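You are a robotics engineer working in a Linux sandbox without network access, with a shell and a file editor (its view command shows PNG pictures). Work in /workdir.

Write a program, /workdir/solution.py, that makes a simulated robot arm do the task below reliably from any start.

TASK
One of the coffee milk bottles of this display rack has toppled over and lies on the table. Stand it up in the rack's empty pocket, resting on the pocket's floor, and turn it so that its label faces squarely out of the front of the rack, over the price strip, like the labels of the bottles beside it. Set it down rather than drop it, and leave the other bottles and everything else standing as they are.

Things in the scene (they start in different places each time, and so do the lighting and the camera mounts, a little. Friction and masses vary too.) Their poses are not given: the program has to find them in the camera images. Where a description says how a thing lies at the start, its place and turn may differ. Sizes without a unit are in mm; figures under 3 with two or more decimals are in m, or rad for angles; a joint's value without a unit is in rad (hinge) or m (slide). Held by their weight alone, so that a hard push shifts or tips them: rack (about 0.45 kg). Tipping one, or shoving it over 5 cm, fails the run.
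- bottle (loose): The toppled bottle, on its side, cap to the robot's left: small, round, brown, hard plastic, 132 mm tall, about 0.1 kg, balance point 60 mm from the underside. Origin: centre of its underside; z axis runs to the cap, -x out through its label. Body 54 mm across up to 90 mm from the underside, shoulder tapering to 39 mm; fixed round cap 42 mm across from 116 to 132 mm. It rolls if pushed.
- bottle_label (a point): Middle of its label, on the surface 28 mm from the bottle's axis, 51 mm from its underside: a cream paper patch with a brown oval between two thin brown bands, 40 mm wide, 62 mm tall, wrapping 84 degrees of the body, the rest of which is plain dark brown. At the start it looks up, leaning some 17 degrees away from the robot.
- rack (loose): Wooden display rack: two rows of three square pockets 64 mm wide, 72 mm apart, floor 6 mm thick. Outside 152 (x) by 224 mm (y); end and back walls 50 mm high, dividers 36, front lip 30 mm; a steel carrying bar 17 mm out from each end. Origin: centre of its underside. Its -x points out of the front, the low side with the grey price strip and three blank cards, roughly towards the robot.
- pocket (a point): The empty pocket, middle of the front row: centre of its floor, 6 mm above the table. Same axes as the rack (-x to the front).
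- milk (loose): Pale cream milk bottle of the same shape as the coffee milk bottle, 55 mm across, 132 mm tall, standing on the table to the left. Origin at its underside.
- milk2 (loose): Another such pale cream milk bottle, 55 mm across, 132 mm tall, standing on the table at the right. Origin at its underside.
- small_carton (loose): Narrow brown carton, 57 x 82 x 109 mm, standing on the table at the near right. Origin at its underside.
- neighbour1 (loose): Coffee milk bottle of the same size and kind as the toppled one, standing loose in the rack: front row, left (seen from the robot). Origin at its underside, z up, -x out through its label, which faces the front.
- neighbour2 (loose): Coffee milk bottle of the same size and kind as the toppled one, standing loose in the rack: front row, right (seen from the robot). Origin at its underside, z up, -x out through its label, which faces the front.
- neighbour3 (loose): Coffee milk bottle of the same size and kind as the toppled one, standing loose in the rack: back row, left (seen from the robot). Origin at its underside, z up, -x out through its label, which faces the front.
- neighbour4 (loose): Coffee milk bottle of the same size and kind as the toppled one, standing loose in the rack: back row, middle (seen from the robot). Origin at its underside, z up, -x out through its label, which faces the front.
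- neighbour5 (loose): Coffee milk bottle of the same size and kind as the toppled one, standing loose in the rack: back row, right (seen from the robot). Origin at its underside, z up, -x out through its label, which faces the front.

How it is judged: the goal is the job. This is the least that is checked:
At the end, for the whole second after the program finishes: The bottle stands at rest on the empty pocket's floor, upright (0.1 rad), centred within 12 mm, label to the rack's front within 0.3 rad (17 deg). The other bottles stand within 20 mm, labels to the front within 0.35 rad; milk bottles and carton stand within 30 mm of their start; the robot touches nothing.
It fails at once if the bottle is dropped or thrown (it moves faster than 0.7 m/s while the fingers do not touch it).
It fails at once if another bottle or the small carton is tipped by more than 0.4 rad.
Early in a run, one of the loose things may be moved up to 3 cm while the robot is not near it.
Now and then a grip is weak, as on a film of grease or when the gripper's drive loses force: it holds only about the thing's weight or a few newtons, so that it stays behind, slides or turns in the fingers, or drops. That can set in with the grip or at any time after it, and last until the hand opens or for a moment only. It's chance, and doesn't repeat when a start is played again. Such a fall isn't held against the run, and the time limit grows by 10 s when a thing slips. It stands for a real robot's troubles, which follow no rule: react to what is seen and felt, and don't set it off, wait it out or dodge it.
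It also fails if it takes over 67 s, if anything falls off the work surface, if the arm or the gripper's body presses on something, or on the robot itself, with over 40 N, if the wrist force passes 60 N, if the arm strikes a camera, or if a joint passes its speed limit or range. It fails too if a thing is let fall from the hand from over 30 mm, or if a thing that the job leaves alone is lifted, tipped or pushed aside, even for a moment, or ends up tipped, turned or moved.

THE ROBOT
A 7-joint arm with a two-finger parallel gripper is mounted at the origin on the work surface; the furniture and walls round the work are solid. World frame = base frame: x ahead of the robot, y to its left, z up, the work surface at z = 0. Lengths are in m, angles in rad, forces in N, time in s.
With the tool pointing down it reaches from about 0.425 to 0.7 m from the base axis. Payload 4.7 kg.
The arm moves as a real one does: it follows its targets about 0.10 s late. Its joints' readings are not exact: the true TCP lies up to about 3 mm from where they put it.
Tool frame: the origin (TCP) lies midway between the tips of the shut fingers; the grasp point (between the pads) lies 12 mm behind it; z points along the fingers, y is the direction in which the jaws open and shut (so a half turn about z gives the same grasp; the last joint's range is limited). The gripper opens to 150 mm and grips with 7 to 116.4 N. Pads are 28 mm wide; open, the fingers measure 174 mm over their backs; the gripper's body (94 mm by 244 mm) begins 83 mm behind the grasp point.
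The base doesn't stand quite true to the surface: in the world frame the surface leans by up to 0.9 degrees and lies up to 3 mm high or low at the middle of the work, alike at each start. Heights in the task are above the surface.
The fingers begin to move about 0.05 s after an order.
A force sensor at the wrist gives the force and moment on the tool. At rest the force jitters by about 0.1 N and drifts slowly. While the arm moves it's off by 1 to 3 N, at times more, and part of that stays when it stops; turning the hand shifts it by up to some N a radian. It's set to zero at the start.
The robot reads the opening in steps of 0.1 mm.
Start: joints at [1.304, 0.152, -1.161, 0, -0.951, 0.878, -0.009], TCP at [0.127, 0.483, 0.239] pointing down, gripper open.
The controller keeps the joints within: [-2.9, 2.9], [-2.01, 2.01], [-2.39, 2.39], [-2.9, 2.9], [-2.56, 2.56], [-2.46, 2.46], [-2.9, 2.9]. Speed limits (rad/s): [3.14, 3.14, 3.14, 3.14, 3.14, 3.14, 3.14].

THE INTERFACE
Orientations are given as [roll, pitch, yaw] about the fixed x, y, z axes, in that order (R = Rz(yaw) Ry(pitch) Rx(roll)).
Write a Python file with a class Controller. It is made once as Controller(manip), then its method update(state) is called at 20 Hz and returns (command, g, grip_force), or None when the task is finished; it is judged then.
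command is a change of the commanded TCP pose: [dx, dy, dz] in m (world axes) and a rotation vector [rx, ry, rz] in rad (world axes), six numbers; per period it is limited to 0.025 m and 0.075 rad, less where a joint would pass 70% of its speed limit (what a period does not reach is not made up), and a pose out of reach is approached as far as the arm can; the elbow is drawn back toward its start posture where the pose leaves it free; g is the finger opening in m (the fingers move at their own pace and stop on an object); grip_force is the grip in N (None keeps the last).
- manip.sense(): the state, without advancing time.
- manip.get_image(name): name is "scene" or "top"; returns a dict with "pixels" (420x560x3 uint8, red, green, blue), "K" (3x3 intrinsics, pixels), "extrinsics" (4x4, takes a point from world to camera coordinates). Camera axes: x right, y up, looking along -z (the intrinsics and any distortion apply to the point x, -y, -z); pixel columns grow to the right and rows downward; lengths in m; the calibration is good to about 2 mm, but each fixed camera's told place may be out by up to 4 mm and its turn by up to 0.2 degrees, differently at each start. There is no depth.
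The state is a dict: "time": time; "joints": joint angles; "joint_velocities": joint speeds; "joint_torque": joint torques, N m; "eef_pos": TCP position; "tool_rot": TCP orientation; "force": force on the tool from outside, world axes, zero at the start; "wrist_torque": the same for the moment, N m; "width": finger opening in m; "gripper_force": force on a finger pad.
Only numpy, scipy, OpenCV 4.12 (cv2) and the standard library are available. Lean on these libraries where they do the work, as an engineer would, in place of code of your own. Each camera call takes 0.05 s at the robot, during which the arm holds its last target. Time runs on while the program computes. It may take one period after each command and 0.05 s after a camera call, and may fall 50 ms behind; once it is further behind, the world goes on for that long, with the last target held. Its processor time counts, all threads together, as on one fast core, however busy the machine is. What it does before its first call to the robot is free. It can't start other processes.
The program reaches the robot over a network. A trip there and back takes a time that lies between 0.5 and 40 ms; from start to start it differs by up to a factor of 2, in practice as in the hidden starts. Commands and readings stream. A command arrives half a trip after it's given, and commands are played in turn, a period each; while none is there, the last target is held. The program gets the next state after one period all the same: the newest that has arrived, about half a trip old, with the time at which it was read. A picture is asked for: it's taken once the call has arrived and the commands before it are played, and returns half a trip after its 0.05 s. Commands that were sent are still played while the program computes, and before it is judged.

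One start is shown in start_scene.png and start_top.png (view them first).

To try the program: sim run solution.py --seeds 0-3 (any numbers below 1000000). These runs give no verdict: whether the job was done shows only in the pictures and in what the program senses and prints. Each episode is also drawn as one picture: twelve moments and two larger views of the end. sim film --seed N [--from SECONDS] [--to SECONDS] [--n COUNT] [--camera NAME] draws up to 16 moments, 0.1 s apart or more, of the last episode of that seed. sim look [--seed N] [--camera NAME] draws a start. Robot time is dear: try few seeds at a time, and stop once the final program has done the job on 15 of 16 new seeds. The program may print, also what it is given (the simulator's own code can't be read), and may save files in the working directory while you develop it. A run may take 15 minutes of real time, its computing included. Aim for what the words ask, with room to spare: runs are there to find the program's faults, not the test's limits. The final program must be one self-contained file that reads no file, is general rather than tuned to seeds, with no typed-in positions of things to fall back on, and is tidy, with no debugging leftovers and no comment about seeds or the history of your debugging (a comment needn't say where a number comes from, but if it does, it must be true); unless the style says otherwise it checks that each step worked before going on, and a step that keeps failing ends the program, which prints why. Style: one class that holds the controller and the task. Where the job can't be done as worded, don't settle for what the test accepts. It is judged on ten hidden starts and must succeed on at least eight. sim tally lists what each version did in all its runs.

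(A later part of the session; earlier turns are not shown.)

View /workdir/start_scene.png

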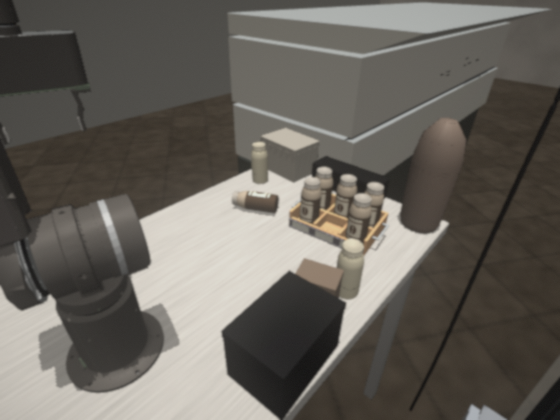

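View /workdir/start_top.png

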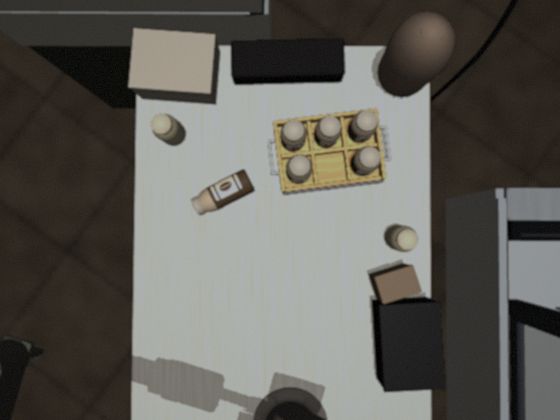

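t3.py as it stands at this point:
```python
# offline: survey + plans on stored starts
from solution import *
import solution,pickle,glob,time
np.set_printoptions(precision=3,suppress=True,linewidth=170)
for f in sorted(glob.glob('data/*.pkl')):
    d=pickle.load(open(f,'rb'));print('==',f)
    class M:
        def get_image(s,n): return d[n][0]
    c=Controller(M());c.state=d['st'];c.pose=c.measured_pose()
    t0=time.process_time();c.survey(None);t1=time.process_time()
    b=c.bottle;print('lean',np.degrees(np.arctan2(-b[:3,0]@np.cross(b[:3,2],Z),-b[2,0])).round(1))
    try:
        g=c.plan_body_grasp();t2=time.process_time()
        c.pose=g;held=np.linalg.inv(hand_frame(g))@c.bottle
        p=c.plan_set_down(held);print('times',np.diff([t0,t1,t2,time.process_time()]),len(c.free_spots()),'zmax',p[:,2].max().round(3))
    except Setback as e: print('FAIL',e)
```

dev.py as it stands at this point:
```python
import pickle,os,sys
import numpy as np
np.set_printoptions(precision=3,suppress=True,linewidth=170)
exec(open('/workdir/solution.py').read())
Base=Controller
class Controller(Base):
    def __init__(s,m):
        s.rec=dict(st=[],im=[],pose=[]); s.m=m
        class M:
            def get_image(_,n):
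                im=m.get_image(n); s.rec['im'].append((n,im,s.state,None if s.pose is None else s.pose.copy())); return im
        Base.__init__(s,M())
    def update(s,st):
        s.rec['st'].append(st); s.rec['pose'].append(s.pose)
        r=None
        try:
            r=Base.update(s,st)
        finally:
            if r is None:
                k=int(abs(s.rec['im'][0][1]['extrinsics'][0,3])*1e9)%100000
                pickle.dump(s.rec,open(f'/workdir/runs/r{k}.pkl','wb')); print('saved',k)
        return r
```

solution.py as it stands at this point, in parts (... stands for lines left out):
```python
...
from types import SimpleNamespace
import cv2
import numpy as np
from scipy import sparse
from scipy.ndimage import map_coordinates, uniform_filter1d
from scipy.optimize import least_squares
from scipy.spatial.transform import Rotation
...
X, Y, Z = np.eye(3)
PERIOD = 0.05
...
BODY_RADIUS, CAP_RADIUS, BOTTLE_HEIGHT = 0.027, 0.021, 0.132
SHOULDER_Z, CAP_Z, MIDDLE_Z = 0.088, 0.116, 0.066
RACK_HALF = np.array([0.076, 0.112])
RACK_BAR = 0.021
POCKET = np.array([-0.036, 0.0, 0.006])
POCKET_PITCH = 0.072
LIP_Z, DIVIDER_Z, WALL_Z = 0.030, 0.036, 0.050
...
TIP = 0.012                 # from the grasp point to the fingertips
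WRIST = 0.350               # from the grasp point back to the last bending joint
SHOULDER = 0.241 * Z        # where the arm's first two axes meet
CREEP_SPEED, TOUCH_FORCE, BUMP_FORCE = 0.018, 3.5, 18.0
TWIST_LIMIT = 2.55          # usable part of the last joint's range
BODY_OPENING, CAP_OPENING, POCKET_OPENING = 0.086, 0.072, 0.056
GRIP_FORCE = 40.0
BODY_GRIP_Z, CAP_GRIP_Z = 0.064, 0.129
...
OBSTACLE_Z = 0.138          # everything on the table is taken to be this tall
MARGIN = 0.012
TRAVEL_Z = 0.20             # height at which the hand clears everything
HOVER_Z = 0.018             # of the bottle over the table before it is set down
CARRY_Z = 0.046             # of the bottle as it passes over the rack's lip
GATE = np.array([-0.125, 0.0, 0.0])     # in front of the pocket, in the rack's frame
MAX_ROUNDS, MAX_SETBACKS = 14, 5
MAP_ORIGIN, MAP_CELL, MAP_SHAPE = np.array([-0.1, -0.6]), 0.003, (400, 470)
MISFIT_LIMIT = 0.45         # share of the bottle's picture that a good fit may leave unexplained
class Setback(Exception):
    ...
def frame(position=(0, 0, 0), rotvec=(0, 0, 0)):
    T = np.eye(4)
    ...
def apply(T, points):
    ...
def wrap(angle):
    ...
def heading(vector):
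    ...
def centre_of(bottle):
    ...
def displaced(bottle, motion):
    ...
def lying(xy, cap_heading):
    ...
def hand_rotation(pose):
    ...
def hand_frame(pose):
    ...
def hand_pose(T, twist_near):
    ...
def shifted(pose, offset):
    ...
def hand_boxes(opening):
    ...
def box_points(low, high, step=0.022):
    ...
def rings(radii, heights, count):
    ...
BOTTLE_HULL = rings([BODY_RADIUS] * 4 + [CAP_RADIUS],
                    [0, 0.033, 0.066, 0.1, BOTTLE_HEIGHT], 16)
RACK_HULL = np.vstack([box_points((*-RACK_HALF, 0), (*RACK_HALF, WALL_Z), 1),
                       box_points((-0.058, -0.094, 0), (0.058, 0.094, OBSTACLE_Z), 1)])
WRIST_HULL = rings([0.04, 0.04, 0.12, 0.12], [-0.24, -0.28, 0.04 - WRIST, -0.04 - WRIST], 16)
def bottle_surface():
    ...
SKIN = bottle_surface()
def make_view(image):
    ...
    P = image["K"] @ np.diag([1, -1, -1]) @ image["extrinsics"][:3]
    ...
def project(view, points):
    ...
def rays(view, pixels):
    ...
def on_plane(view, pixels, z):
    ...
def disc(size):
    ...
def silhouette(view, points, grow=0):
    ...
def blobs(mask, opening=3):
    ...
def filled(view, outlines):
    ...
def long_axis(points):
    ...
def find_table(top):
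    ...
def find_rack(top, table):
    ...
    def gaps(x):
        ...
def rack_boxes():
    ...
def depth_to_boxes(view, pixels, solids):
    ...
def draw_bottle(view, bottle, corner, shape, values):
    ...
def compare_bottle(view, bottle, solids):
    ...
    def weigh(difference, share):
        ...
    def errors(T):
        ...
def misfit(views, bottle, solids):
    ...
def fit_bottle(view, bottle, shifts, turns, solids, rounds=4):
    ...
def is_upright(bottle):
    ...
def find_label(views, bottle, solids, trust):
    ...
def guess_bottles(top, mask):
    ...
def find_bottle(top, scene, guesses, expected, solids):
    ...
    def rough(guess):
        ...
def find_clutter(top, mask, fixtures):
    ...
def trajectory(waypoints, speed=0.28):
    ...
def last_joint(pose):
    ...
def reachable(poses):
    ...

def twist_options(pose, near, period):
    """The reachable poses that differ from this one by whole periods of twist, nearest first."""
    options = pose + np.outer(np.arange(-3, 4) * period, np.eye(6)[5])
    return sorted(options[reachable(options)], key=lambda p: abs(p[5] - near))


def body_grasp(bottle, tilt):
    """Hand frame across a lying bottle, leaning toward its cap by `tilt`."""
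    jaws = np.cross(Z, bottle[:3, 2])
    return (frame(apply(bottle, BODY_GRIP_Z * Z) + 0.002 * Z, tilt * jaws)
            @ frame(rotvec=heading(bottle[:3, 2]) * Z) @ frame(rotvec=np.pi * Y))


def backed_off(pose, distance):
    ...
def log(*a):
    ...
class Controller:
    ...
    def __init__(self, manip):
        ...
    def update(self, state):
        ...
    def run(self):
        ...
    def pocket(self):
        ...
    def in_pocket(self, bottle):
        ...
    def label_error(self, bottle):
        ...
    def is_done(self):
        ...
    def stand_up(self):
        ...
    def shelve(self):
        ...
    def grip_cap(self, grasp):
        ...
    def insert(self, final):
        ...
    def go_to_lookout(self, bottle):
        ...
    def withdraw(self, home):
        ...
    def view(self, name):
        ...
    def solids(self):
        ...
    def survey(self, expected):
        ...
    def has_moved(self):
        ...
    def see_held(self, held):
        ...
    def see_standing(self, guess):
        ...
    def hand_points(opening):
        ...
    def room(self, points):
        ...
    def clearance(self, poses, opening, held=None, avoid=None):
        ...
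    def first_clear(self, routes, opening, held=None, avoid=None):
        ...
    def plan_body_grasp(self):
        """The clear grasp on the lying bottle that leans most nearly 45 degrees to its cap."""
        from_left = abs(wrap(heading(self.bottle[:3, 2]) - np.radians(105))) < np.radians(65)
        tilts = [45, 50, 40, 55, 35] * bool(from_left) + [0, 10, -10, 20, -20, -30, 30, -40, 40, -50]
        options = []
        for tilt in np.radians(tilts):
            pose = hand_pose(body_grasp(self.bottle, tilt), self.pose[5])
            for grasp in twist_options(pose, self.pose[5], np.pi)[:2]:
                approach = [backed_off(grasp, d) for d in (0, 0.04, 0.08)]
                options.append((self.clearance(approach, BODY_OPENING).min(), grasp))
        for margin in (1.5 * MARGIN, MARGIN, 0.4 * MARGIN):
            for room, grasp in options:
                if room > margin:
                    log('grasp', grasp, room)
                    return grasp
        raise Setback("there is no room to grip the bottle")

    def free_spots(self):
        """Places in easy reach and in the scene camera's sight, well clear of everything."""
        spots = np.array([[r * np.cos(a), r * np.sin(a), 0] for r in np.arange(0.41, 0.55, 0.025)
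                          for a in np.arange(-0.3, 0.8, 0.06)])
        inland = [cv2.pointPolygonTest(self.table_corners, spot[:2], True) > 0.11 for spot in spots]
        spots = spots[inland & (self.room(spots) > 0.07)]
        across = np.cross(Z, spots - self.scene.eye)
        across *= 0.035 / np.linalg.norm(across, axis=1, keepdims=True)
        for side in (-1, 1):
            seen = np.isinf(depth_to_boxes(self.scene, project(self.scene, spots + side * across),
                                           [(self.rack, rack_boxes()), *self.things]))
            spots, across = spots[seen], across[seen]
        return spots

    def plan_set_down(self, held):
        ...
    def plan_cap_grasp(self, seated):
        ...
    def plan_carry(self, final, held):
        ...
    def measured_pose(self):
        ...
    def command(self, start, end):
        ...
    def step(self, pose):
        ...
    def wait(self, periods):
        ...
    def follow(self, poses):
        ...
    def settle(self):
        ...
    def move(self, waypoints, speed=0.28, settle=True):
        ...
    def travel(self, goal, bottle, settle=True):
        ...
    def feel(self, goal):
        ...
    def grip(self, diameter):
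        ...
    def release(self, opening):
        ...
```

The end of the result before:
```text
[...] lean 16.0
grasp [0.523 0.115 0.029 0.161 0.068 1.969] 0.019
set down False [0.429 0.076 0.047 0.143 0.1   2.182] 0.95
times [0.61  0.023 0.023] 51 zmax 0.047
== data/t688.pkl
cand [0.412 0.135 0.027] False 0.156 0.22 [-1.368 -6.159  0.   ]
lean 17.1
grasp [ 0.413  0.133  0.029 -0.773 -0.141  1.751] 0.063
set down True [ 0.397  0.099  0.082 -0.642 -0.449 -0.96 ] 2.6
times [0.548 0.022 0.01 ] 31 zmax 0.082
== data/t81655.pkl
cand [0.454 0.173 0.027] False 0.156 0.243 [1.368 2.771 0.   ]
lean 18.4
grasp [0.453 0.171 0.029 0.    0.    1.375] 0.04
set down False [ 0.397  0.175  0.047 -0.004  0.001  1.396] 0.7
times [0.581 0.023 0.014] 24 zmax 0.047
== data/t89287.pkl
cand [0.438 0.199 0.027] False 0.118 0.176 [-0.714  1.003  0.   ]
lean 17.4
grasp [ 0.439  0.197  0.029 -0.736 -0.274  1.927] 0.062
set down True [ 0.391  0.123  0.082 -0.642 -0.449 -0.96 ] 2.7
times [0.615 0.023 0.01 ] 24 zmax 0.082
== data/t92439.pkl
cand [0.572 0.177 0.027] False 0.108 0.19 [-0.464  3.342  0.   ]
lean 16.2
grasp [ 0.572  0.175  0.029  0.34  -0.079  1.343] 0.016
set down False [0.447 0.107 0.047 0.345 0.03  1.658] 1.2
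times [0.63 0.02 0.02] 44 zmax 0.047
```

```bash
cd /workdir; python3 - <<'E'
s=open('solution.py').read()
s=s.replace('''def body_grasp(bottle, tilt):
    """Hand frame across a lying bottle, leaning toward its cap by `tilt`."""''','''def body_grasp(bottle, tilt, place=BODY_GRIP_Z):
    """Hand frame across a lying bottle, `place` from its underside, leaning to its cap by `tilt`."""''').replace("apply(bottle, BODY_GRIP_Z * Z) + 0.002","apply(bottle, place * Z) + 0.002")
a=s.index("        tilts = [45");b=s.index("    def free_spots")
s=s[:a]+'''        choices = [(tilt, BODY_GRIP_Z) for tilt in (45, 50, 40, 55, 35) if from_left]
        choices += [(tilt, place) for place in (BODY_GRIP_Z, 0.035)
                    for tilt in (0, 10, -10, 20, -20, 30, -30, -40, -50)]
        options = []
        for tilt, place in choices:
            pose = hand_pose(body_grasp(self.bottle, np.radians(tilt), place), self.pose[5])
            for grasp in twist_options(pose, self.pose[5], np.pi)[:2]:
                approach = [backed_off(grasp, d) for d in (0, 0.04, 0.08)]
                options.append((min(self.clearance(approach, BODY_OPENING).min(), 1.7 * MARGIN), grasp))
        room, grasp = max(options, key=lambda option: option[0], default=(0, None))
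        log('grasp', grasp, room)
        if room < 0.4 * MARGIN:
            raise Setback("there is no room to grip the bottle")
        return grasp

'''+s[b:]
open('solution.py','w').write(s)
E
OMP_NUM_THREADS=1 python3 t3.py | grep -A5 12679; sim run dev.py --seeds 0-1
```

```text
== data/t12679.pkl
survey 0.0 rack [ 0.555 -0.072] -0.25
cand [0.568 0.252 0.027] False 0.12 0.232 [-1.092 -8.765  0.   ]
lean 18.1
grasp [ 0.569  0.251  0.029 -0.84  -0.464  2.075] 0.005
set down True [ 0.402  0.075  0.082 -0.501 -0.351 -0.96 ] 3.25
seed 0: ran (38.05 s, 3.74 s of it while the program computed)
  peaks (forces smoothed over 0.04 s; joint_speed as a share of its limit): {'wrist_N': 12.69, 'joint_speed': 0.43}
  printed:
    survey 0.0 rack [ 0.6   -0.093] -0.292
    cand [0.456 0.107 0.027] False 0.101 0.245 [-2.844 -0.845  0.   ]
    survey 2.917 rack [ 0.6   -0.093] -0.292
    cand [0.456 0.107 0.027] False 0.108 0.254 [-2.962 -0.969  0.   ]
    pocket [-115.349  100.425] 2.431
    grasp [ 0.457  0.105  0.029 -0.715 -0.326  1.999] 0.02
      settle [ -2.76   -5.367  -4.03  -19.059   2.954  -3.386]
      settle [ 0.629  2.262 -1.705  0.282 -2.685  3.223]
      settle [ 1.061  1.705  1.743  5.467 -1.312 -3.056]
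      settle [ 0.905  1.613  1.522  5.456 -1.408 -2.471]
    moved? [  2.236 -15.723   0.   ] 0.228
    survey 7.0 rack [ 0.6   -0.093] -0.292
    cand [0.456 0.095 0.027] False 0.311 0.242 [ 0.257 -6.285 -0.   ]
    cand [0.459 0.09  0.027] False 0.11 0.242 [-2.597 -0.539 -0.   ]
    pocket [-107.635   85.003] 2.434
    grasp [ 0.46   0.088  0.029 -0.715 -0.326  1.999] 0.02
      settle [-1.295 -3.046 -1.349 -7.003 -2.464  7.13 ]
      settle [-0.25  -0.565  0.287 -1.404  4.051 -3.456]
      settle [ 0.2    0.263 -0.002  0.735  3.153 -4.15 ]
      settle [ 0.276  1.304 -0.129  2.282  1.463 -2.452]
    moved? [-0.244 -0.122  0.   ] 0.193
      settle [-0.514  1.226 -0.443  0.38  -7.667  9.838]
      settle [ 0.78  -2.295  0.687 -0.913  3.189 -6.367]
      settle [ 0.366 -1.325  0.673 -0.323  2.095 -4.362]
      settle [-0.76   2.497 -0.171  1.188 -3.34   5.797]
    grip 13.583 53.227 39.918
    set down True [ 0.456  0.057  0.082 -0.64  -0.448 -0.96 ] 2.75
      settle [ 0.271  0.291 -0.348  2.912 -3.122  3.76 ]
      settle [-0.434 -1.219 -0.532 -2.396  2.427 -0.922]
      settle [-0.482 -1.256 -0.512 -2.724  2.728 -2.307]
      settle [ 0.226 -0.002 -0.86   0.285  0.997 -1.159]
    held 0.217
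    in hand 0.04 [ 1.539 -2.198  2.053]
    touch 5.265 64.71 63.53
    survey 21.133 rack [ 0.6   -0.093] -0.292
    cand [0.464 0.056 0.066] True 0.149 0.186 [-1.746 -0.554  0.   ]
    bias [-5.079 -3.556  0.   ]
    pocket [-137.102  103.378] 0.423
      settle [ 1.157  2.173  0.587  3.581 -5.665  3.461]
      settle [-0.534  0.455  0.379  0.108  2.116 -0.299]
      settle [-0.397 -0.803  0.429 -0.261  2.125 -2.798]
      settle [ 0.276 -0.816  0.453 -0.08   0.239 -1.701]
    moved? [0.781 0.678 0.   ] 0.175
      settle [-0.165  0.494 -1.     0.09  -1.27   1.655]
      settle [ 0.732  0.578  0.735  0.251 -2.841  1.629]
      settle [-0.301  0.481  0.71  -0.02  -0.173  1.486]
      settle [-0.158 -0.622  0.326 -0.06   0.338 -1.865]
    grip 26.2 41.107 39.997
      settle [ 0.978 -0.611  0.091 -0.032 -0.034 -4.186]
      settle [-0.874 -0.01  -2.319 -0.399  3.555  0.133]
      settle [-0.68   0.369 -1.617 -0.228  1.825  1.967]
    touch 6.033 129.825 129.091
    standing 0.187
    turn -0.086 [-1.878 -1.902  0.   ]
      settle [ 0.211 -0.59   2.137 -1.267 -1.608  0.696]
    touch 4.53 136.978 135.032
    insert (0, 0) True 1.154
    survey 36.175 rack [ 0.6   -0.093] -0.292
    cand [ 0.564 -0.086  0.072] True 0.208 0.167 [-2.849 -0.923  0.   ]
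    pocket [-0.043 -3.226] 0.012
    Done: the bottle stands in the pocket, label to the front.
    saved 76363
seed 1: stopped at 0.11 s: the program stopped with an error, or used up its computing time (0.11 s)
  peaks (forces smoothed over 0.04 s; joint_speed as a share of its limit): {'wrist_N': 0.07, 'joint_speed': 0.0}
  printed:
    Traceback (most recent call last):
      File "/workdir/dev.py", line 17, in update
        r=Base.update(s,st)
      File "<string>", line 524, in update
      File "<string>", line 542, in run
      File "<string>", line 683, in go_to_lookout
    IndexError: list index out of range
    survey 0.0 rack [ 0.581 -0.063] 0.268
    cand [0.553 0.249 0.027] False 0.093 0.178 [ 1.204 -6.889  0.   ]
    saved 85239
seed 0 drawn, picture: /workdir/pics/film_27_0.png
2 run
```

View /workdir/pics/film_27_0.png

```bash
cd /workdir; cat > a1.py <<'E'
from solution import *
import pickle,sys
np.set_printoptions(precision=2,suppress=True,linewidth=190)
r=pickle.load(open(f'runs/r{sys.argv[1]}.pkl','rb'))
c=Controller(None)
for st,p in zip(r['st'],r['pose']):
    if p is None or not float(sys.argv[2])<st['time']<float(sys.argv[3]): continue
    c.state=st;c.pose=p;m=c.measured_pose()
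    print('%.2f'%st['time'],p[:3]*1000,'err',(p-m)*1000,'F',st['force'],'w %.1f %.1f'%(st['width']*1000,st['gripper_force']),'qd %.3f'%abs(st['joint_velocities']).max())
E
python3 a1.py 76363 9.5 13.7;python3 a1.py 76363 31.5 34.5
```

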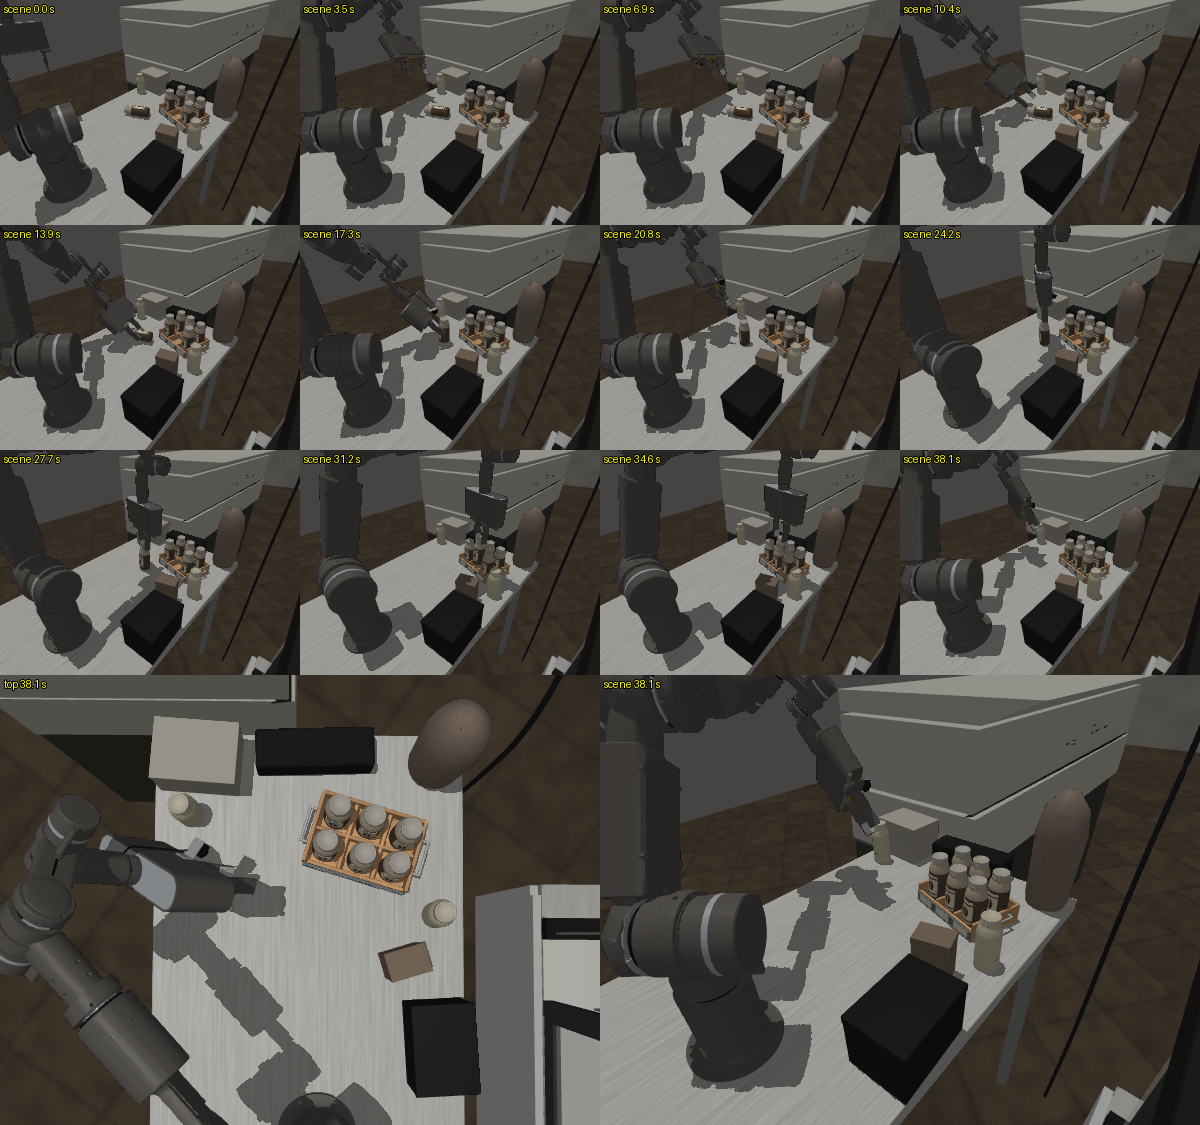

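```text
9.53 [436.6  139.38  85.56] err [-1.09 -3.07 -1.23 -6.69 -5.72  9.69] F [-0.17 -0.08 -0.67] w 86.0 0.0 qd 0.032
9.57 [436.6  139.38  85.56] err [-1.26 -3.05 -1.32 -6.9  -3.81  8.34] F [-0.24 -0.26 -0.54] w 86.0 0.0 qd 0.025
9.62 [436.6  139.38  85.56] err [-1.29 -3.05 -1.35 -7.   -2.46  7.13] F [-0.09 -0.21 -0.27] w 86.0 0.0 qd 0.021
9.68 [436.6  139.38  85.56] err [-1.4  -3.05 -1.38 -7.1  -0.98  5.9 ] F [-0.36 -0.19  0.25] w 86.0 0.0 qd 0.043
9.72 [436.6  139.38  85.56] err [-1.42 -2.26 -1.12 -5.43  2.31  2.19] F [ 0.37  0.21 -0.25] w 86.0 0.0 qd 0.108
9.78 [436.6  139.38  85.56] err [-0.28 -0.87 -0.06 -2.17  2.15 -0.98] F [-1.02 -0.6  -1.2 ] w 86.0 0.0 qd 0.069
9.82 [436.6  139.38  85.56] err [ 0.07 -0.44  0.43 -1.26  2.62 -2.65] F [-0.5  -0.5  -1.02] w 86.0 0.0 qd 0.016
9.88 [436.6  139.38  85.56] err [-0.25 -0.56  0.29 -1.4   4.05 -3.46] F [-0.34  0.1  -0.04] w 86.0 0.0 qd 0.013
9.93 [436.6  139.38  85.56] err [-0.31 -0.57  0.34 -1.35  4.46 -3.86] F [-0.38 -0.02 -0.53] w 86.0 0.0 qd 0.005
9.97 [436.6  139.38  85.56] err [-0.32 -0.52  0.31 -1.29  4.4  -4.13] F [-0.81 -0.2  -0.27] w 86.0 0.0 qd 0.014
10.03 [436.6  139.38  85.56] err [-0.15 -0.32  0.16 -0.7   4.09 -4.29] F [-0.66  0.54 -0.85] w 86.0 0.0 qd 0.020
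10.07 [436.6  139.38  85.56] err [ 0.07  0.12  0.12  0.32  3.39 -4.17] F [-0.32  0.06 -0.65] w 86.0 0.0 qd 0.015
10.12 [436.6  139.38  85.56] err [ 0.2   0.26 -0.    0.74  3.15 -4.15] F [-0.43  0.18 -0.4 ] w 86.0 0.0 qd 0.007
10.18 [436.6  139.38  85.56] err [ 0.22  0.35 -0.04  0.93  3.04 -4.1 ] F [-0.15  0.35 -0.3 ] w 86.0 0.0 qd 0.005
10.22 [436.6  139.38  85.56] err [ 0.35  0.54 -0.03  1.35  2.65 -3.97] F [-1.02  0.17 -0.45] w 86.0 0.0 qd 0.006
10.28 [436.6  139.38  85.56] err [ 0.23  0.77 -0.11  1.52  2.38 -3.34] F [-0.43 -0.32 -0.31] w 86.0 0.0 qd 0.011
10.32 [436.6  139.38  85.56] err [ 0.29  1.12 -0.12  2.06  1.78 -2.83] F [-0.22 -0.29 -0.37] w 86.0 0.0 qd 0.007
10.38 [436.6  139.38  85.56] err [ 0.28  1.3  -0.13  2.28  1.46 -2.45] F [-0.36 -0.26 -0.49] w 86.0 0.0 qd 0.008
10.43 [436.6  139.38  85.56] err [ 0.23  1.47 -0.22  2.47  1.04 -1.85] F [-0.69 -0.39 -0.71] w 86.0 0.0 qd 0.019
10.53 [436.6  139.38  85.56] err [-1.13 -0.23 -1.41 -1.66  1.62  1.51] F [0.34 0.07 0.47] w 86.0 0.0 qd 0.045
10.58 [436.74 139.06  85.21] err [-0.86 -0.81 -1.89 -2.18  0.49  2.67] F [-0.47  0.01 -0.12] w 86.0 0.0 qd 0.020
10.63 [437.18 138.09  84.15] err [-0.23 -1.54 -2.88 -1.99 -0.75  3.6 ] F [-0.22 -0.53 -0.23] w 86.0 0.0 qd 0.015
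10.68 [438.06 136.16  82.03] err [ 0.53 -2.99 -4.84 -1.43 -1.76  5.1 ] F [ 0.16 -0.25  0.78] w 86.0 0.0 qd 0.030
10.73 [439.38 133.27  78.84] err [ 1.76 -4.92 -7.57  0.03 -3.62  7.11] F [-0.16 -0.55 -0.08] w 86.0 0.0 qd 0.045
10.78 [441.15 129.41  74.6 ] err [  2.67  -8.11 -10.52  -1.2   -3.9    8.5 ] F [-1.51 -1.08  1.83] w 86.0 0.0 qd 0.138
10.83 [443.2  124.91  69.65] err [  3.48 -12.12 -11.39  -6.03  -2.42   6.32] F [-0.09  0.34  0.42] w 86.0 0.0 qd 0.191
10.88 [445.4  120.08  64.35] err [  5.43 -14.75 -10.97  -7.8   -2.36   2.07] F [-0.9  -0.15  0.04] w 86.0 0.0 qd 0.241
10.93 [447.6  115.26  59.05] err [  6.12 -15.96 -10.29  -9.    -1.87  -1.07] F [-1.93  1.69 -1.95] w 86.0 0.0 qd 0.246
10.98 [449.81 110.43  53.74] err [  5.31 -13.93 -10.5   -5.88  -2.69   1.27] F [ 0.31 -0.9  -0.1 ] w 86.0 0.0 qd 0.259
11.03 [451.87 105.91  48.77] err [  4.82 -11.41 -10.07  -2.95  -4.98   4.12] F [ 0.24 -1.53  0.14] w 86.0 0.0 qd 0.266
11.08 [453.65 102.01  44.48] err [ 4.01 -8.67 -8.9  -1.25 -7.27  7.15] F [-0.27 -1.06 -2.12] w 86.0 0.0 qd 0.268
11.13 [455.    99.05  41.23] err [  2.93  -5.05  -7.25   0.64 -10.27  11.16] F [-0.95 -0.8  -0.5 ] w 86.0 0.0 qd 0.268
11.18 [455.91  97.05  39.03] err [  1.7   -0.67  -5.52   3.47 -13.51  15.91] F [ 1.13 -2.41 -2.92] w 86.0 0.0 qd 0.172
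11.23 [456.38  96.02  37.9 ] err [  1.58   1.07  -3.7    4.71 -13.47  14.88] F [-1.88 -0.65 -0.71] w 86.0 0.0 qd 0.119
11.28 [456.55  95.66  37.5 ] err [  0.53   0.92  -1.64   1.36 -11.2   12.77] F [-0.38  0.24 -1.61] w 86.0 0.0 qd 0.074
11.33 [456.56  95.64  37.48] err [-0.01  1.58 -0.91  1.47 -9.97 11.83] F [-0.59 -1.14 -0.77] w 86.0 0.0 qd 0.026
11.38 [456.56  95.64  37.48] err [-0.2   1.33 -0.48  0.72 -8.82 10.56] F [-0.87 -0.22 -0.75] w 86.0 0.0 qd 0.018
11.43 [456.56  95.64  37.48] err [-0.51  1.13 -0.4   0.01 -7.98 10.2 ] F [-0.18 -0.08 -0.99] w 86.0 0.0 qd 0.009
11.48 [456.56  95.64  37.48] err [-0.61  1.23 -0.48  0.23 -7.73 10.15] F [-0.31 -0.22 -0.62] w 86.0 0.0 qd 0.002
11.53 [456.56  95.64  37.48] err [-0.58  1.23 -0.43  0.25 -7.72 10.  ] F [-0.55 -0.08 -0.55] w 86.0 0.0 qd 0.003
11.58 [456.56  95.64  37.48] err [-0.51  1.23 -0.44  0.38 -7.67  9.84] F [-0.42 -0.37 -0.52] w 86.0 0.0 qd 0.010
11.63 [456.56  95.64  37.48] err [-0.44  0.92 -0.39  0.17 -7.01  8.91] F [-0.57 -0.08 -0.12] w 86.0 0.0 qd 0.027
11.68 [456.56  95.64  37.48] err [-0.39  0.49 -0.29  0.79 -3.22  4.02] F [ 0.37 -1.48  1.08] w 86.0 0.0 qd 0.080
11.73 [456.56  95.64  37.48] err [ 0.52 -0.42  0.56  0.54 -0.91 -1.31] F [ 0.12 -0.78 -0.93] w 86.0 0.0 qd 0.067
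11.78 [456.56  95.64  37.48] err [ 0.99 -1.29  0.69  0.29  0.96 -4.23] F [-0.62 -0.86 -0.46] w 86.0 0.0 qd 0.044
11.83 [456.56  95.64  37.48] err [ 0.78 -2.3   0.69 -0.91  3.19 -6.37] F [-0.64 -0.2  -0.59] w 86.0 0.0 qd 0.025
11.88 [456.56  95.64  37.48] err [ 0.7  -2.83  0.73 -1.59  4.24 -7.47] F [-0.39 -0.11 -0.87] w 86.0 0.0 qd 0.011
11.93 [456.56  95.64  37.48] err [ 0.72 -2.82  0.73 -1.51  4.25 -7.53] F [-0.07 -0.2  -0.57] w 86.0 0.0 qd 0.008
11.98 [456.56  95.64  37.48] err [ 0.63 -2.47  0.7  -1.24  3.75 -6.74] F [-0.12 -0.14 -0.48] w 86.0 0.0 qd 0.023
12.03 [456.56  95.64  37.48] err [ 0.48 -1.86  0.68 -0.71  2.94 -5.55] F [-0.43 -0.78 -0.92] w 86.0 0.0 qd 0.025
12.08 [456.56  95.64  37.48] err [ 0.37 -1.32  0.67 -0.32  2.09 -4.36] F [-0.13 -0.19 -0.63] w 86.0 0.0 qd 0.024
12.13 [456.56  95.64  37.48] err [ 0.25 -0.84  0.67 -0.02  1.32 -3.24] F [-0.23 -0.15 -0.67] w 86.0 0.0 qd 0.023
12.18 [456.56  95.64  37.48] err [ 0.1  -0.17  0.67  0.3   0.27 -1.71] F [-0.17  0.2  -0.87] w 86.0 0.0 qd 0.039
12.23 [456.56  95.64  37.48] err [-0.2   0.76  0.27  0.7  -0.93  0.88] F [-0.66 -0.25  0.03] w 86.0 0.0 qd 0.048
12.28 [456.56  95.64  37.48] err [-0.59  1.56 -0.02  0.7  -1.97  3.58] F [-0.33  0.35 -0.48] w 86.0 0.0 qd 0.042
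12.33 [456.56  95.64  37.48] err [-0.76  2.5  -0.17  1.19 -3.34  5.8 ] F [-0.45  0.13 -0.1 ] w 86.0 0.0 qd 0.042
12.38 [456.56  95.64  37.48] err [-1.06  3.27 -0.39  1.46 -4.33  7.87] F [-0.14 -0.28 -0.7 ] w 86.0 0.0 qd 0.021
12.43 [456.81  95.09  36.87] err [-0.66  2.45 -1.03  1.27 -3.95  7.25] F [-0.92 -0.34 -0.38] w 86.0 0.0 qd 0.038
12.48 [457.06  94.53  36.27] err [-0.38  0.92 -1.61  0.28 -2.42  5.41] F [-0.22  0.79 -0.44] w 86.0 0.0 qd 0.028
12.53 [457.31  93.98  35.66] err [-0.03 -0.1  -2.22 -0.1  -1.69  4.43] F [-0.86  0.79  0.17] w 86.0 0.0 qd 0.025
12.58 [457.56  93.43  35.05] err [ 0.18 -0.83 -2.34 -1.19 -0.98  3.75] F [-0.12  0.6  -0.47] w 86.0 0.0 qd 0.026
12.63 [457.81  92.88  34.45] err [ 0.47 -0.83 -2.67 -0.49 -0.56  3.06] F [-0.8  -0.13 -0.21] w 86.0 0.0 qd 0.026
12.68 [458.07  92.33  33.84] err [ 0.57 -1.06 -3.01 -0.48  0.19  2.48] F [-0.48 -0.38 -0.52] w 86.0 0.0 qd 0.026
12.73 [458.32  91.78  33.24] err [ 0.61 -1.46 -3.23 -0.9   1.09  1.73] F [-0.67 -0.52 -0.2 ] w 86.0 0.0 qd 0.027
12.78 [458.57  91.23  32.63] err [ 0.5  -2.11 -3.29 -2.12  2.24  0.87] F [-0.75  0.34 -0.45] w 86.0 0.0 qd 0.028
12.83 [458.82  90.67  32.02] err [ 0.36 -2.5  -3.48 -2.94  3.07  0.56] F [-0.61  0.11 -0.1 ] w 86.0 0.0 qd 0.026
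12.88 [459.07  90.12  31.42] err [ 0.27 -2.62 -3.65 -3.34  3.45  0.62] F [-0.69  0.   -0.27] w 86.0 0.0 qd 0.024
12.93 [459.32  89.57  30.81] err [ 0.18 -2.71 -3.83 -3.77  3.72  0.85] F [-0.36 -0.35 -0.49] w 86.0 0.0 qd 0.024
12.98 [459.58  89.02  30.21] err [ 0.01 -2.72 -3.9  -3.82  3.93  0.94] F [-0.12 -0.55  0.23] w 86.0 0.0 qd 0.030
13.03 [459.83  88.47  29.6 ] err [ 0.09 -2.58 -3.6  -3.57  3.5   0.84] F [-0.19 -0.37 -0.13] w 86.0 0.0 qd 0.029
13.08 [460.08  87.92  28.99] err [ 0.24 -2.33 -3.3  -2.99  2.86  0.81] F [ 0.31 -0.05 -0.12] w 86.0 0.0 qd 0.028
13.13 [460.08  87.92  28.99] err [ 0.06 -1.6  -2.46 -2.55  2.39  0.77] F [-0.34 -0.23 -0.2 ] w 86.0 0.0 qd 0.027
13.18 [460.08  87.92  28.99] err [ 0.   -0.87 -1.84 -1.93  1.47  1.2 ] F [-0.52  0.1  -0.49] w 86.0 0.0 qd 0.026
13.23 [460.08  87.92  28.99] err [-0.08 -0.21 -1.6  -1.19  0.63  2.  ] F [-0.02 -0.57 -0.84] w 86.0 0.0 qd 0.012
13.28 [460.08  87.92  28.99] err [-0.08 -0.19 -1.49 -0.97  0.67  1.71] F [-0.73 -0.3  -0.91] w 86.0 0.0 qd 0.007
13.33 [460.08  87.92  28.99] err [-0.1  -0.24 -1.42 -0.96  0.72  1.55] F [-0.52 -0.02 -0.51] w 81.2 0.0 qd 0.004
13.38 [460.08  87.92  28.99] err [-0.03 -0.07 -1.34 -0.61  0.41  1.64] F [-0.41 -0.48 -0.62] w 72.4 0.0 qd 0.004
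13.43 [460.08  87.92  28.99] err [ 0.04 -0.11 -1.27 -0.55  0.27  1.36] F [-2.3   0.97  0.86] w 62.1 0.2 qd 0.033
13.48 [460.08  87.92  28.99] err [-0.05 -0.03 -1.27 -0.42  0.42  1.49] F [-0.12 -0.15  0.08] w 53.2 40.1 qd 0.015
13.53 [460.08  87.92  28.99] err [-0.02 -0.1  -1.27 -0.48  0.43  1.46] F [-0.53  0.23 -0.13] w 53.1 39.9 qd 0.006
13.58 [460.08  87.92  28.99] err [-0.03 -0.09 -1.28 -0.5   0.37  1.55] F [-0.81  0.15  0.04] w 53.1 39.9 qd 0.003
13.63 [460.08  87.92  28.99] err [-0.02 -0.08 -1.28 -0.44  0.4   1.49] F [-0.58  0.03  0.3 ] w 53.1 39.9 qd 0.002
13.68 [460.08  87.92  29.93] err [-0.06 -0.11 -0.33 -0.53  0.45  1.46] F [-0.6  -0.23  0.68] w 53.1 39.9 qd 0.003
31.52 [561.97 -84.06 165.18] err [-0.16  0.63 -2.59  0.66 -0.41  0.39] F [ 0.3  -0.67 -1.03] w 41.1 40.0 qd 0.051
31.57 [561.97 -84.06 164.3 ] err [-0.05  0.61 -2.25  0.61 -0.75  0.38] F [ 0.2  -0.76 -0.94] w 41.1 40.0 qd 0.047
31.62 [561.97 -84.06 163.41] err [ 0.01  0.61 -2.01  0.58 -0.91  0.4 ] F [ 0.26 -0.5  -0.59] w 41.1 40.0 qd 0.044
31.68 [561.97 -84.06 162.52] err [ 0.07  0.6  -1.82  0.56 -1.07  0.39] F [ 0.82 -0.51 -1.04] w 41.1 40.0 qd 0.040
31.73 [561.97 -84.06 161.64] err [ 0.12  0.58 -1.68  0.53 -1.22  0.39] F [ 0.1  -0.29 -0.81] w 41.1 40.0 qd 0.040
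31.77 [561.97 -84.06 160.75] err [ 0.16  0.58 -1.58  0.52 -1.3   0.38] F [ 0.71 -0.38 -1.1 ] w 41.1 40.0 qd 0.041
31.82 [561.97 -84.06 159.86] err [ 0.17  0.58 -1.51  0.51 -1.32  0.39] F [ 0.85 -0.33 -1.03] w 41.1 40.0 qd 0.038
31.88 [561.97 -84.06 158.98] err [ 0.18  0.56 -1.46  0.49 -1.36  0.36] F [ 0.24 -0.34 -0.93] w 41.1 40.0 qd 0.036
31.93 [561.97 -84.06 158.09] err [ 0.19  0.57 -1.41  0.51 -1.38  0.36] F [ 0.22 -0.61 -1.33] w 41.1 40.0 qd 0.036
31.98 [561.97 -84.06 157.2 ] err [ 0.2   0.56 -1.38  0.5  -1.4   0.36] F [ 0.08 -0.63 -1.04] w 41.1 40.0 qd 0.035
32.02 [561.97 -84.06 156.32] err [ 0.21  0.57 -1.36  0.51 -1.42  0.37] F [ 0.27 -0.37 -0.67] w 41.1 40.0 qd 0.036
32.08 [561.97 -84.06 155.43] err [ 0.22  0.58 -1.35  0.51 -1.43  0.38] F [ 0.52 -0.42 -0.83] w 41.1 40.0 qd 0.035
32.12 [561.97 -84.06 154.54] err [ 0.2   0.57 -1.34  0.51 -1.4   0.36] F [ 0.31 -0.42 -0.84] w 41.1 40.0 qd 0.034
32.17 [561.97 -84.06 153.65] err [ 0.21  0.58 -1.33  0.51 -1.4   0.38] F [ 0.22 -0.61 -0.41] w 41.1 40.0 qd 0.033
32.23 [561.97 -84.06 152.77] err [ 0.2   0.57 -1.32  0.51 -1.4   0.36] F [ 0.33 -0.65 -1.14] w 41.1 40.0 qd 0.034
32.27 [561.97 -84.06 151.88] err [ 0.21  0.57 -1.32  0.5  -1.41  0.37] F [ 0.39 -0.85 -1.5 ] w 41.1 40.0 qd 0.033
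32.33 [561.97 -84.06 150.99] err [ 0.21  0.57 -1.31  0.5  -1.4   0.36] F [ 0.36 -1.14 -1.6 ] w 41.1 40.0 qd 0.034
32.38 [561.97 -84.06 150.11] err [ 0.2   0.56 -1.32  0.5  -1.39  0.35] F [ 0.44 -0.75 -0.9 ] w 41.1 40.0 qd 0.033
32.42 [561.97 -84.06 149.22] err [ 0.21  0.57 -1.31  0.5  -1.4   0.37] F [ 0.29 -0.91 -0.9 ] w 41.1 40.0 qd 0.034
32.48 [561.97 -84.06 148.33] err [ 0.21  0.56 -1.31  0.5  -1.41  0.35] F [ 0.46 -0.33 -0.38] w 41.1 40.0 qd 0.034
32.52 [561.97 -84.06 147.45] err [ 0.2   0.57 -1.31  0.51 -1.39  0.34] F [ 0.38 -0.64 -0.95] w 41.1 40.0 qd 0.033
32.58 [561.97 -84.06 146.56] err [ 0.21  0.58 -1.31  0.52 -1.4   0.36] F [ 0.41 -0.52 -0.65] w 41.1 40.0 qd 0.033
32.62 [561.97 -84.06 145.67] err [ 0.25  0.85 -1.31  1.16 -1.51  0.37] F [ 0.52 -0.86 -0.75] w 41.1 40.0 qd 0.032
32.67 [561.97 -84.06 144.79] err [ 0.27  1.01 -1.32  1.44 -1.53  0.47] F [ 0.32 -1.23 -0.78] w 41.1 40.0 qd 0.033
32.73 [561.97 -84.06 143.9 ] err [ 0.25  0.91 -1.32  1.36 -1.51  0.33] F [ 0.89 -0.39 -0.36] w 41.1 40.0 qd 0.034
32.77 [561.97 -84.06 143.01] err [ 0.27  0.98 -1.31  1.4  -1.53  0.42] F [ 0.56 -0.74 -0.3 ] w 41.1 40.0 qd 0.033
32.83 [561.97 -84.06 142.13] err [ 0.27  0.96 -1.31  1.39 -1.54  0.38] F [ 0.61 -1.07 -0.77] w 41.1 40.0 qd 0.033
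32.88 [561.97 -84.06 141.24] err [ 0.26  0.92 -1.3   1.37 -1.55  0.32] F [ 0.52 -0.94 -1.37] w 41.1 40.0 qd 0.032
32.92 [561.97 -84.06 140.35] err [ 0.27  1.   -1.31  1.41 -1.53  0.43] F [ 0.14 -0.97 -1.02] w 41.1 40.0 qd 0.034
32.98 [561.97 -84.06 139.47] err [ 0.26  0.93 -1.31  1.39 -1.52  0.33] F [ 0.5  -0.63 -0.88] w 41.1 40.0 qd 0.034
33.02 [561.97 -84.06 138.58] err [ 0.27  0.94 -1.3   1.38 -1.55  0.35] F [ 0.38 -0.47 -1.09] w 41.1 40.0 qd 0.032
33.08 [561.97 -84.06 137.69] err [ 0.28  0.98 -1.3   1.41 -1.56  0.39] F [ 0.66 -0.61 -0.85] w 41.1 40.0 qd 0.032
33.12 [561.97 -84.06 136.81] err [ 0.26  0.93 -1.31  1.38 -1.53  0.32] F [ 0.61 -0.02 -1.19] w 41.1 40.0 qd 0.032
33.17 [561.97 -84.06 135.92] err [ 0.27  0.98 -1.31  1.41 -1.54  0.38] F [ 1.17 -0.65 -0.6 ] w 41.1 40.0 qd 0.033
33.23 [561.97 -84.06 135.03] err [ 0.15  0.98 -1.95  1.53 -1.1   0.33] F [ 1.13 -0.87  3.49] w 41.1 40.0 qd 0.021
33.27 [561.97 -84.06 136.98] err [ 0.27  0.95  0.04  1.41 -1.39  0.35] F [ 0.68 -0.37  6.13] w 41.1 40.0 qd 0.007
33.33 [561.97 -84.06 136.98] err [ 0.23  0.94  0.04  1.43 -1.32  0.33] F [ 0.81 -0.52  6.25] w 41.1 40.0 qd 0.003
33.38 [561.97 -84.06 136.98] err [ 0.26  0.96  0.04  1.43 -1.39  0.35] F [ 0.53 -0.49  6.2 ] w 41.1 40.0 qd 0.001
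33.42 [561.97 -84.06 136.98] err [ 0.27  0.95  0.04  1.42 -1.4   0.35] F [ 0.57 -0.4   6.12] w 41.1 40.0 qd 0.002
33.48 [561.97 -84.06 136.98] err [ 0.25  0.95  0.04  1.44 -1.38  0.33] F [ 0.66 -0.45  6.04] w 41.1 40.0 qd 0.002
33.52 [561.97 -84.06 136.98] err [ 0.56  0.91  0.67  1.25 -2.39  0.34] F [ 0.12 -0.69  0.37] w 45.9 0.0 qd 0.023
33.58 [561.97 -84.06 136.98] err [ 1.13  0.82  1.16  0.95 -4.32  0.36] F [ 0.5  -0.53 -1.04] w 52.3 0.0 qd 0.050
33.62 [561.97 -84.06 136.98] err [ 1.1   0.83  0.62  1.02 -4.03  0.36] F [ 0.51 -0.18  0.69] w 54.7 0.0 qd 0.012
33.67 [561.97 -84.06 136.98] err [ 0.94  0.84  0.81  1.05 -3.71  0.33] F [ 1.09 -0.74  0.39] w 55.6 0.0 qd 0.013
33.73 [561.97 -84.06 137.48] err [ 1.23  0.81  1.59  0.9  -4.58  0.37] F [ 0.06 -0.54 -0.85] w 55.9 0.0 qd 0.011
33.77 [561.97 -84.06 138.98] err [ 1.06  0.82  2.72  1.   -4.    0.35] F [ 1.04 -0.85  0.37] w 56.0 0.0 qd 0.008
33.83 [561.97 -84.06 141.98] err [ 1.05  0.82  5.77  1.01 -3.99  0.34] F [ 1.34 -0.89  0.7 ] w 56.0 0.0 qd 0.007
33.88 [561.97 -84.06 146.48] err [ 1.41  0.77 10.5   0.82 -5.08  0.36] F [ 1.04 -1.19 -1.08] w 56.0 0.0 qd 0.039
33.92 [561.97 -84.06 152.48] err [ 2.27  0.62 14.87  0.32 -8.08  0.36] F [ 1.01 -0.85 -1.99] w 56.0 0.0 qd 0.152
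33.98 [561.97 -84.06 159.48] err [  2.96   0.54  17.36  -0.13 -11.13   0.39] F [-0.25 -1.18 -0.46] w 56.0 0.0 qd 0.248
34.02 [561.97 -84.06 166.81] err [  2.81   0.54  18.69  -0.3  -12.15   0.39] F [ 0.14 -1.66  0.62] w 56.0 0.0 qd 0.278
34.08 [561.97 -84.06 173.48] err [  2.22   0.65  18.1   -0.13 -11.08   0.46] F [ 0.75 -0.52 -0.2 ] w 56.0 0.0 qd 0.310
34.12 [561.97 -84.06 178.98] err [ 1.37  0.78 15.38  0.31 -8.37  0.46] F [ 0.44 -0.47  0.5 ] w 56.0 0.0 qd 0.311
34.17 [561.97 -84.06 182.98] err [ 0.38  0.94 11.57  0.88 -4.81  0.48] F [-0.31 -2.29  0.38] w 56.0 0.0 qd 0.268
34.23 [561.97 -84.06 185.48] err [-0.17  1.04  7.81  1.27 -2.41  0.51] F [ 0.73 -1.38  1.04] w 56.0 0.0 qd 0.200
34.27 [561.97 -84.06 186.65] err [-0.27  1.04  4.65  1.43 -1.43  0.5 ] F [ 0.51 -0.82  1.17] w 56.0 0.0 qd 0.129
34.33 [561.97 -84.06 186.98] err [-0.16  1.03  2.46  1.44 -1.32  0.54] F [ 0.8  -0.78  0.11] w 56.0 0.0 qd 0.067
34.38 [561.97 -84.06 186.98] err [ 0.07  0.99  1.34  1.37 -1.75  0.54] F [ 0.55 -0.88  0.89] w 56.0 0.0 qd 0.028
34.42 [561.97 -84.06 186.98] err [ 0.35  0.93  1.07  1.22 -2.47  0.51] F [ 0.4  -1.02  0.01] w 56.0 0.0 qd 0.011
34.48 [561.81 -83.41 187.01] err [ 0.41  1.56  1.16 -0.94 -3.07  0.54] F [ 0.53 -0.72 -0.11] w 56.0 0.0 qd 0.005
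```

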